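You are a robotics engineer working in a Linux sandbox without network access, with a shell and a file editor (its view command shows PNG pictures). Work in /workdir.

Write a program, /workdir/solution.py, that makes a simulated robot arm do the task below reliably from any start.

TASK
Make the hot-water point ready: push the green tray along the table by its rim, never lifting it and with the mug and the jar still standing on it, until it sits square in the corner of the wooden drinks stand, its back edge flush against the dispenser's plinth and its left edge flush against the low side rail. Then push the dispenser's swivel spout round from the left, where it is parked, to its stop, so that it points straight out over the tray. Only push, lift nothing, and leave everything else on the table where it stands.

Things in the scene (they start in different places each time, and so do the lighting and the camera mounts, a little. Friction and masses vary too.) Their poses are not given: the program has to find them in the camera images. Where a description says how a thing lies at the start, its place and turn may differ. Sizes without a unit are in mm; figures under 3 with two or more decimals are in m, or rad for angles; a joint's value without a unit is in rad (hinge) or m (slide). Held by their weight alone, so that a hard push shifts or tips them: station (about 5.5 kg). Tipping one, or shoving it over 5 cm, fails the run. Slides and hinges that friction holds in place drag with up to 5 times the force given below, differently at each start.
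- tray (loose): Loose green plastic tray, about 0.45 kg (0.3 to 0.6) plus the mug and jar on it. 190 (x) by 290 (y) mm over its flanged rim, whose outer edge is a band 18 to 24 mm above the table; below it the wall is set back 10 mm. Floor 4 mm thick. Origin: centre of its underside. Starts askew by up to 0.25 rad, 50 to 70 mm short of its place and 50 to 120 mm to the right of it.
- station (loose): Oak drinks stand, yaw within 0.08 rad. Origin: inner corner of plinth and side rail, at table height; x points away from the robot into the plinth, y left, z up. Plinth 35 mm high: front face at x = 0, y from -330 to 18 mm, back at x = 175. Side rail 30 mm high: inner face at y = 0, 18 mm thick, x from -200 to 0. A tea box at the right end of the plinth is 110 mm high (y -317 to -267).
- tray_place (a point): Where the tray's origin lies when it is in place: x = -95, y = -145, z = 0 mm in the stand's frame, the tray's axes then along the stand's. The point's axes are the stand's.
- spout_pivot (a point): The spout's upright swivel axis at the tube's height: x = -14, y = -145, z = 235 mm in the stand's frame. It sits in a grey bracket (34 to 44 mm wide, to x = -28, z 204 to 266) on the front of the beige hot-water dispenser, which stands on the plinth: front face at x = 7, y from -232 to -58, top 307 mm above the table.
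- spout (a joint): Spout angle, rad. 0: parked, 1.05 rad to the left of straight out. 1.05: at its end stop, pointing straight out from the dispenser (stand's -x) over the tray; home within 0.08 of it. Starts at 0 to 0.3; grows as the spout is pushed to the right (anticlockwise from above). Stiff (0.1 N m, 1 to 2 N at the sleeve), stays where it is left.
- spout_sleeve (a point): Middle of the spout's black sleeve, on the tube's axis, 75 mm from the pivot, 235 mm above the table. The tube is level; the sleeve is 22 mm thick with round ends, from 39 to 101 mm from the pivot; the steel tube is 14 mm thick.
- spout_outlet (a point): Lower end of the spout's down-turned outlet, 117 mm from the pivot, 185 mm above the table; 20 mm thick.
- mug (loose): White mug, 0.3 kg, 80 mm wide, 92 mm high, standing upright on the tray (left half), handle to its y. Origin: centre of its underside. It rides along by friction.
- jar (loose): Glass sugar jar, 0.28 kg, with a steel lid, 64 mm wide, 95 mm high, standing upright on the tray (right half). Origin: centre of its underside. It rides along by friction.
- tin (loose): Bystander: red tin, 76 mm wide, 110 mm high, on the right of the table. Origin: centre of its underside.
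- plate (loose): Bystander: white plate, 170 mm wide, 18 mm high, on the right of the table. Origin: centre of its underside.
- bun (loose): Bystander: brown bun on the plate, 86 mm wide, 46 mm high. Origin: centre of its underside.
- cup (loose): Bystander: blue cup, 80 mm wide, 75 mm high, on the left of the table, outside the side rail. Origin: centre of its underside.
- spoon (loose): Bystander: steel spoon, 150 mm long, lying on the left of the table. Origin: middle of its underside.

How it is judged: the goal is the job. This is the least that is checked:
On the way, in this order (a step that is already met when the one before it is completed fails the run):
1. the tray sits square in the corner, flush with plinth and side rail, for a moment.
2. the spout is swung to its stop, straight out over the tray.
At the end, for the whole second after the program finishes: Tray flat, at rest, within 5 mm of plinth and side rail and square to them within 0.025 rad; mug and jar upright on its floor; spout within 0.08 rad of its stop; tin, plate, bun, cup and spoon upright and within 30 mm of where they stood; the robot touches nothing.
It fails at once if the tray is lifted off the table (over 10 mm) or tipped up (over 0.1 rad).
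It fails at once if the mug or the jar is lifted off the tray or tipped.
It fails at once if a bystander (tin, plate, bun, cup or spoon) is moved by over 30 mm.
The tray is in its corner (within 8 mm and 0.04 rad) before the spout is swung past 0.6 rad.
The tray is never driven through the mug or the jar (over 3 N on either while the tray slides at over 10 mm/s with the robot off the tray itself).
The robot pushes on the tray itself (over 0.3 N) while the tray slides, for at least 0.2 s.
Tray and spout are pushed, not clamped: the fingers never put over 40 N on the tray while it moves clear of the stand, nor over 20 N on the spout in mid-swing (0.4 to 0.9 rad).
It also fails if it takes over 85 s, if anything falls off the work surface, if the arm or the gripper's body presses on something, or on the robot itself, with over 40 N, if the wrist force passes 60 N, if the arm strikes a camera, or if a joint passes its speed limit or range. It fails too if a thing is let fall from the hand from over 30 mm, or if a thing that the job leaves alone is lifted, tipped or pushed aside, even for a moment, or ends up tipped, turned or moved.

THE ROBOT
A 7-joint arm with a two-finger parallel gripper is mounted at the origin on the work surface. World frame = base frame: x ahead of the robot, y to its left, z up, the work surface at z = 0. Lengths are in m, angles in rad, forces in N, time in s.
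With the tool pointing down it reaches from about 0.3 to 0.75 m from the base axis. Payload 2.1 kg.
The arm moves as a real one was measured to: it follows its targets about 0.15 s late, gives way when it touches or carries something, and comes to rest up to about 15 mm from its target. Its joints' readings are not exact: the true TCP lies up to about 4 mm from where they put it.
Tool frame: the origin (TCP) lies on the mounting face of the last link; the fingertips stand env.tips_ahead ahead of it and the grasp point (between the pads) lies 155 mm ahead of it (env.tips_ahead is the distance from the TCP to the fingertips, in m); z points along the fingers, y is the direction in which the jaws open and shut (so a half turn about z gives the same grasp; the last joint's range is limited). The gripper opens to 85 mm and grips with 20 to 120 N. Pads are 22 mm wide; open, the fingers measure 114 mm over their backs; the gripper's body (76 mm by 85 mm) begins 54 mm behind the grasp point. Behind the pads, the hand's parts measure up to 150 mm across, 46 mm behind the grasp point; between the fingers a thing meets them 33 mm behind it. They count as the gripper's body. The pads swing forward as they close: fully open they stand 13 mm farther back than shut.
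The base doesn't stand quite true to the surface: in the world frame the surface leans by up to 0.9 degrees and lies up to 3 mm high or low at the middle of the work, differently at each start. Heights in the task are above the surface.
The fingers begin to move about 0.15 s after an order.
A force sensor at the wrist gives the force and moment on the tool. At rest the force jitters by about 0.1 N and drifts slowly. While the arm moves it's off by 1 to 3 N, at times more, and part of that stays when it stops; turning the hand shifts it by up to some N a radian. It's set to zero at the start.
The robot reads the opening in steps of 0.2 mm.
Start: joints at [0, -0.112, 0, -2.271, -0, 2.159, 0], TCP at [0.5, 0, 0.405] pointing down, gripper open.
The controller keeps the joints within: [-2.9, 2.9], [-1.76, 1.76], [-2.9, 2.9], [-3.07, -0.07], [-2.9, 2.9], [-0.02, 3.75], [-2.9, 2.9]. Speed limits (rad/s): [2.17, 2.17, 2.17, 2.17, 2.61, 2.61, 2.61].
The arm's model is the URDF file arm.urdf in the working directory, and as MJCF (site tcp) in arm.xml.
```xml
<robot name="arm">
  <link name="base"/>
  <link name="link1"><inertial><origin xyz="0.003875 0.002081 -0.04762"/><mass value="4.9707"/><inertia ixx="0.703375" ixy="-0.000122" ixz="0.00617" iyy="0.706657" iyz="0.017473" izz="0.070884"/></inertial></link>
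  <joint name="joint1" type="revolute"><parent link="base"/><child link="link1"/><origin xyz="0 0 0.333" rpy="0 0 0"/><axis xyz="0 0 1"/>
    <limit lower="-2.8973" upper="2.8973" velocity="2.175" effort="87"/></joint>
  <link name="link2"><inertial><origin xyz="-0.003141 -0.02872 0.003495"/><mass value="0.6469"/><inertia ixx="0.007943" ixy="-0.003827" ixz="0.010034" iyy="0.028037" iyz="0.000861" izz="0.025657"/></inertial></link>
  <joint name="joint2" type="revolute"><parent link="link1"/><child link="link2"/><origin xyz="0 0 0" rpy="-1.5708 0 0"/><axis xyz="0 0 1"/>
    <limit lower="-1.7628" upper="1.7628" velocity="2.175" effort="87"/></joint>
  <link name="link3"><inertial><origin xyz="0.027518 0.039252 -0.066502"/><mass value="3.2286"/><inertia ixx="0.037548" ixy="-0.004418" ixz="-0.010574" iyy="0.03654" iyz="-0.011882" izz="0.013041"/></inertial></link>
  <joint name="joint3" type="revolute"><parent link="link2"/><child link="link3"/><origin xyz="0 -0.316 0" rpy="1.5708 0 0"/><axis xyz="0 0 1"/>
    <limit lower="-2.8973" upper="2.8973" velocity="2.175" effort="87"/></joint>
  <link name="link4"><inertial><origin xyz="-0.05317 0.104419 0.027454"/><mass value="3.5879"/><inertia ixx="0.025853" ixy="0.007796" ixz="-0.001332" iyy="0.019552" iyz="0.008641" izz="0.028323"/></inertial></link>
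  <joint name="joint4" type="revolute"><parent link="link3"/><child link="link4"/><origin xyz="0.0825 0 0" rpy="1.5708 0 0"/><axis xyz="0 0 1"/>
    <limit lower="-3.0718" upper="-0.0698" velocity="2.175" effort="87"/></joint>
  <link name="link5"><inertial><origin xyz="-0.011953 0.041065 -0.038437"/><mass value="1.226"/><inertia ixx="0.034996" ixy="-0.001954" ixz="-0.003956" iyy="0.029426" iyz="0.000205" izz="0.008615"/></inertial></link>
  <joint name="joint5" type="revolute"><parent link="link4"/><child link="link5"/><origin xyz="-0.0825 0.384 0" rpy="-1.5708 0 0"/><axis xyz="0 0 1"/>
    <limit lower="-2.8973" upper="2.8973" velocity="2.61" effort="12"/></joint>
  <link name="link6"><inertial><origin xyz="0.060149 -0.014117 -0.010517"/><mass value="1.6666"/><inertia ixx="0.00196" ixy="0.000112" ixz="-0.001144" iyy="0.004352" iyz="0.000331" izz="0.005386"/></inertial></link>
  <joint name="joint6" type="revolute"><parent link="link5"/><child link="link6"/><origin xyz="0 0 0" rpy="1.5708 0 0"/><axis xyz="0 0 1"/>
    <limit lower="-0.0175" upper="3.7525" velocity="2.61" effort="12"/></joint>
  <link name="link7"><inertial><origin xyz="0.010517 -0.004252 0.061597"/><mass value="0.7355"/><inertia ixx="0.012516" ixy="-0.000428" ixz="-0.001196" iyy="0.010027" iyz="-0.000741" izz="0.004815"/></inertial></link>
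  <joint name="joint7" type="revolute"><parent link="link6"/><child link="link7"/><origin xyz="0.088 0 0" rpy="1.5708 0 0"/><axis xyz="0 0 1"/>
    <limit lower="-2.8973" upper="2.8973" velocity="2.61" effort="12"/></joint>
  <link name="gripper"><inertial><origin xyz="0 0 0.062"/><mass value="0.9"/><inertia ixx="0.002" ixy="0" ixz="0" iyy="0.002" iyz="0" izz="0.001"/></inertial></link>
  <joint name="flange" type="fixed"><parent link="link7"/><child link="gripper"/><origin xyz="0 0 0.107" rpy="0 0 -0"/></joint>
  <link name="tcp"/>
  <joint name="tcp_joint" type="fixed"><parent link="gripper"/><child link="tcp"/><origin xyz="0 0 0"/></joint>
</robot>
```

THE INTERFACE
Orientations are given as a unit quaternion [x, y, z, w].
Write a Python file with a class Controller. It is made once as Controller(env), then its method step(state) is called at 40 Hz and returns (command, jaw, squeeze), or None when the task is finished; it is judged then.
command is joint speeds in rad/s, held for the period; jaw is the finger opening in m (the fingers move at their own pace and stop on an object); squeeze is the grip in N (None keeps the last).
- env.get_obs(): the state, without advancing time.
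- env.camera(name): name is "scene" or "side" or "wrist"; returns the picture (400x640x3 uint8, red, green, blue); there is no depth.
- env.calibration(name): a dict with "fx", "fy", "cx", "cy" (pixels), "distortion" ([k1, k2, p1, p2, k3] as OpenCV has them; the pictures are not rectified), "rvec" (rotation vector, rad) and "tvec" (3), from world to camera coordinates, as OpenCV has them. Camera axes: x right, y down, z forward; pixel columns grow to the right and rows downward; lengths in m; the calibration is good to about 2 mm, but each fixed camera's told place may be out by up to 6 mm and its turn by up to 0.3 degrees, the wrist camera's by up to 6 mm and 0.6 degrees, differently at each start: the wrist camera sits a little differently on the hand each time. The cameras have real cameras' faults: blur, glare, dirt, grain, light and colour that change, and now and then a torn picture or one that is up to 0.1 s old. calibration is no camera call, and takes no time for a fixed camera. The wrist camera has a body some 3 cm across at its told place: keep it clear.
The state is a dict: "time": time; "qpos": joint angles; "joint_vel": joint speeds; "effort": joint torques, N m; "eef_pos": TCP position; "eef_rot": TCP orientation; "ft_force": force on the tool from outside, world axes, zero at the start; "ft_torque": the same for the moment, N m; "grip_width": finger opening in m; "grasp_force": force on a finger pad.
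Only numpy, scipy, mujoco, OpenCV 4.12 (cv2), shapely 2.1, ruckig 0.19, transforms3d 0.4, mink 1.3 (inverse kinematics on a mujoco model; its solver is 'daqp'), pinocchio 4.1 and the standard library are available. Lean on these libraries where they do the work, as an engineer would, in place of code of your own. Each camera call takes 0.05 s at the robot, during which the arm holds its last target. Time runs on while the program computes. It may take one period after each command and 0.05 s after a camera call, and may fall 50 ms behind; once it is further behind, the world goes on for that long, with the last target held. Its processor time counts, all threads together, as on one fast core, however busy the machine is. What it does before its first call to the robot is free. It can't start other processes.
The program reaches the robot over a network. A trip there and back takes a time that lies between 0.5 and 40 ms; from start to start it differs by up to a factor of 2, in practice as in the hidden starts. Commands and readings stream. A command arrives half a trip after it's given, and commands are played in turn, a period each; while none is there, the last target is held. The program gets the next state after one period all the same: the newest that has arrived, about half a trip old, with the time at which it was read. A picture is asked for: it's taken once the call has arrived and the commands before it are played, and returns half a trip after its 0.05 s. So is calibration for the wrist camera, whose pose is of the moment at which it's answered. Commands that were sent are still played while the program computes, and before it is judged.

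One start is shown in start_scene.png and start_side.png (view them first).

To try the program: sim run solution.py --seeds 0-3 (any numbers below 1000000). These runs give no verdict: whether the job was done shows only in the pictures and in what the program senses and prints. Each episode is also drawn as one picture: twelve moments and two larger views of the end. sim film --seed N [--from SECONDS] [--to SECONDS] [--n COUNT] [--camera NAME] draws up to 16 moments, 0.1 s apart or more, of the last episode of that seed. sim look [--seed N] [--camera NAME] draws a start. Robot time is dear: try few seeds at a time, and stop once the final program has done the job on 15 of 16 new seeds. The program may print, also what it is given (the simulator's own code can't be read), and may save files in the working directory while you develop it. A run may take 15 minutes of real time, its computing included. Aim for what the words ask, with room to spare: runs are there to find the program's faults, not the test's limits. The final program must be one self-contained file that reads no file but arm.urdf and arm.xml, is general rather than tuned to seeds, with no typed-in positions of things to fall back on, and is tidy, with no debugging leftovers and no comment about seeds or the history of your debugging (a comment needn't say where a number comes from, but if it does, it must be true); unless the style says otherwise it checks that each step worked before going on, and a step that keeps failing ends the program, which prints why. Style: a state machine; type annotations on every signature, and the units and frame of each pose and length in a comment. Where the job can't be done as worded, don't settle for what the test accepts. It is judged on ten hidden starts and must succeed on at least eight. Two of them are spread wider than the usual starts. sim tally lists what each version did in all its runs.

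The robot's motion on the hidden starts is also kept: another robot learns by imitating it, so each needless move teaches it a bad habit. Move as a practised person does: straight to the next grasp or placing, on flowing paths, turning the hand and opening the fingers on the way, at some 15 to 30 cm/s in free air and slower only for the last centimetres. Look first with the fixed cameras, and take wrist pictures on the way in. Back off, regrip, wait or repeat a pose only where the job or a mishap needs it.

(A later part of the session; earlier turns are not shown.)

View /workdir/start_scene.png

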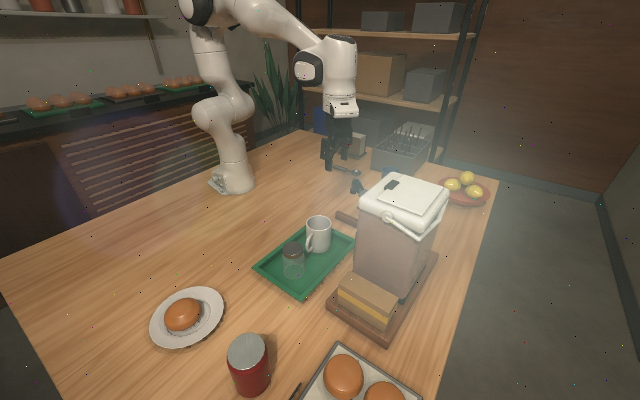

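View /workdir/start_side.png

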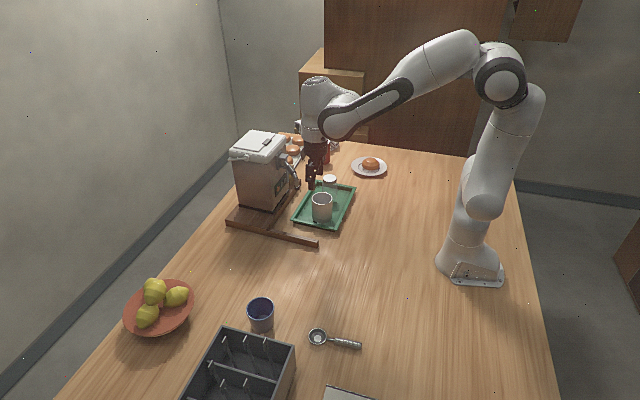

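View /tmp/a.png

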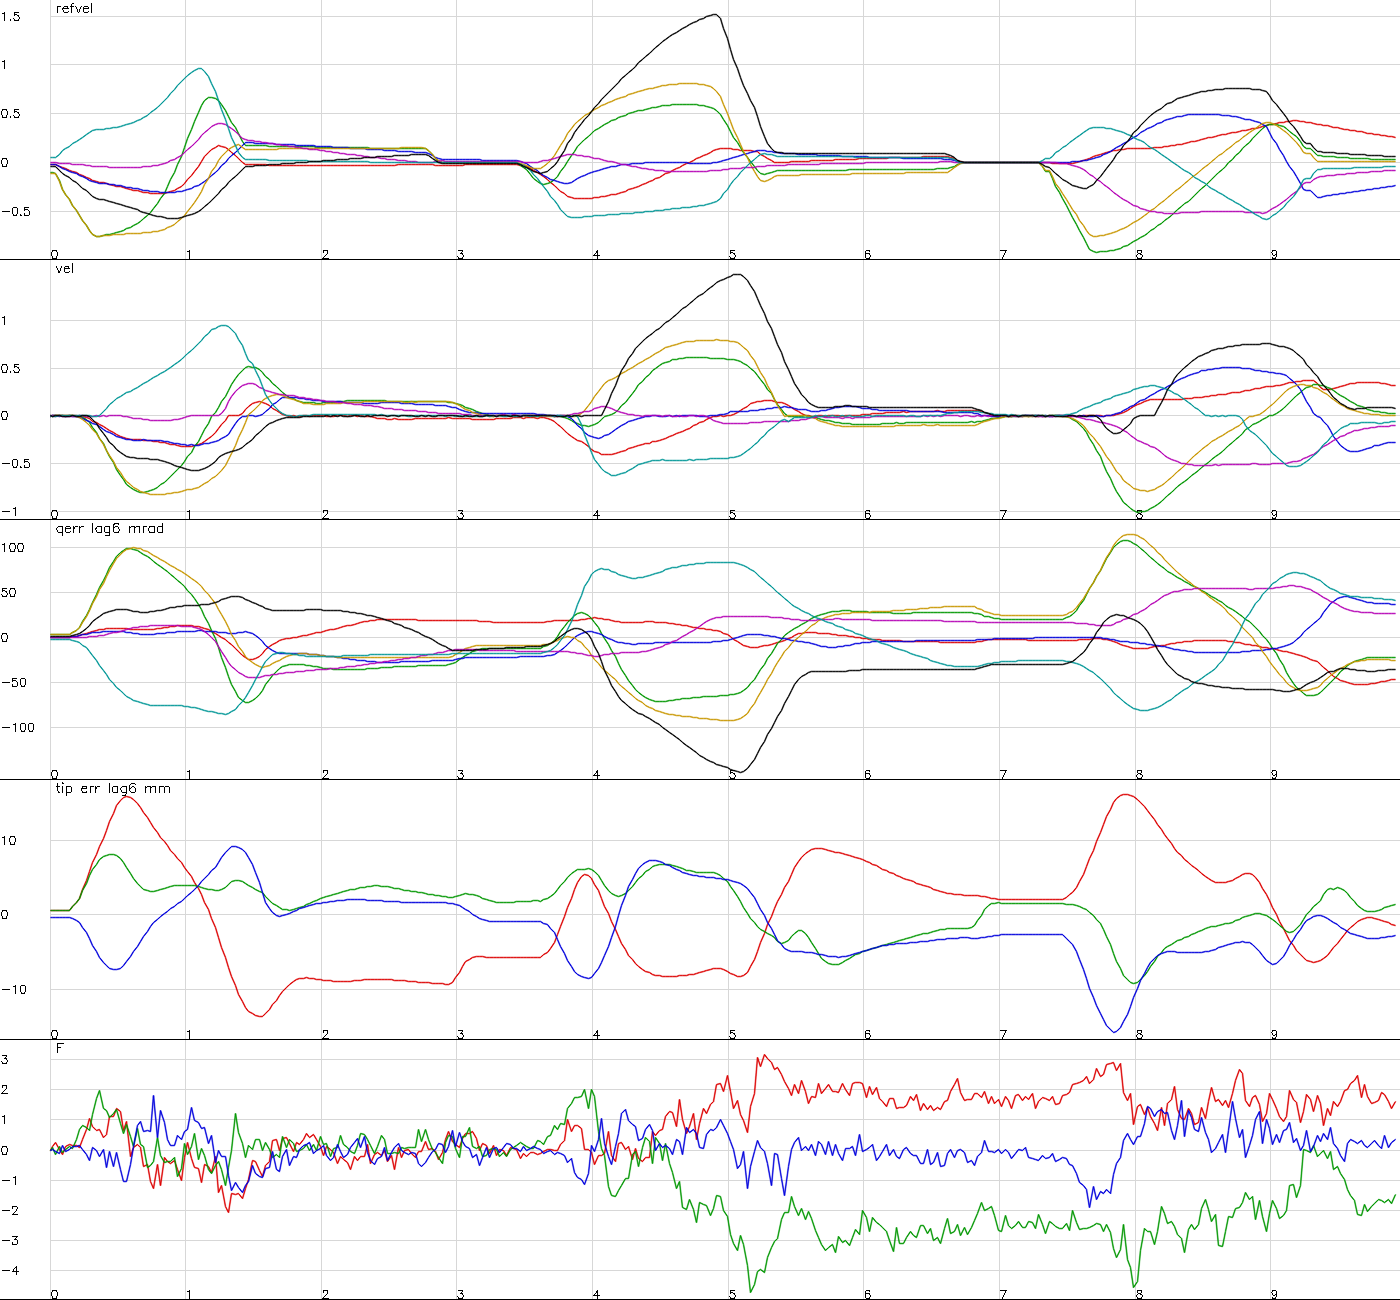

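View /workdir/pics/film_11_2.png

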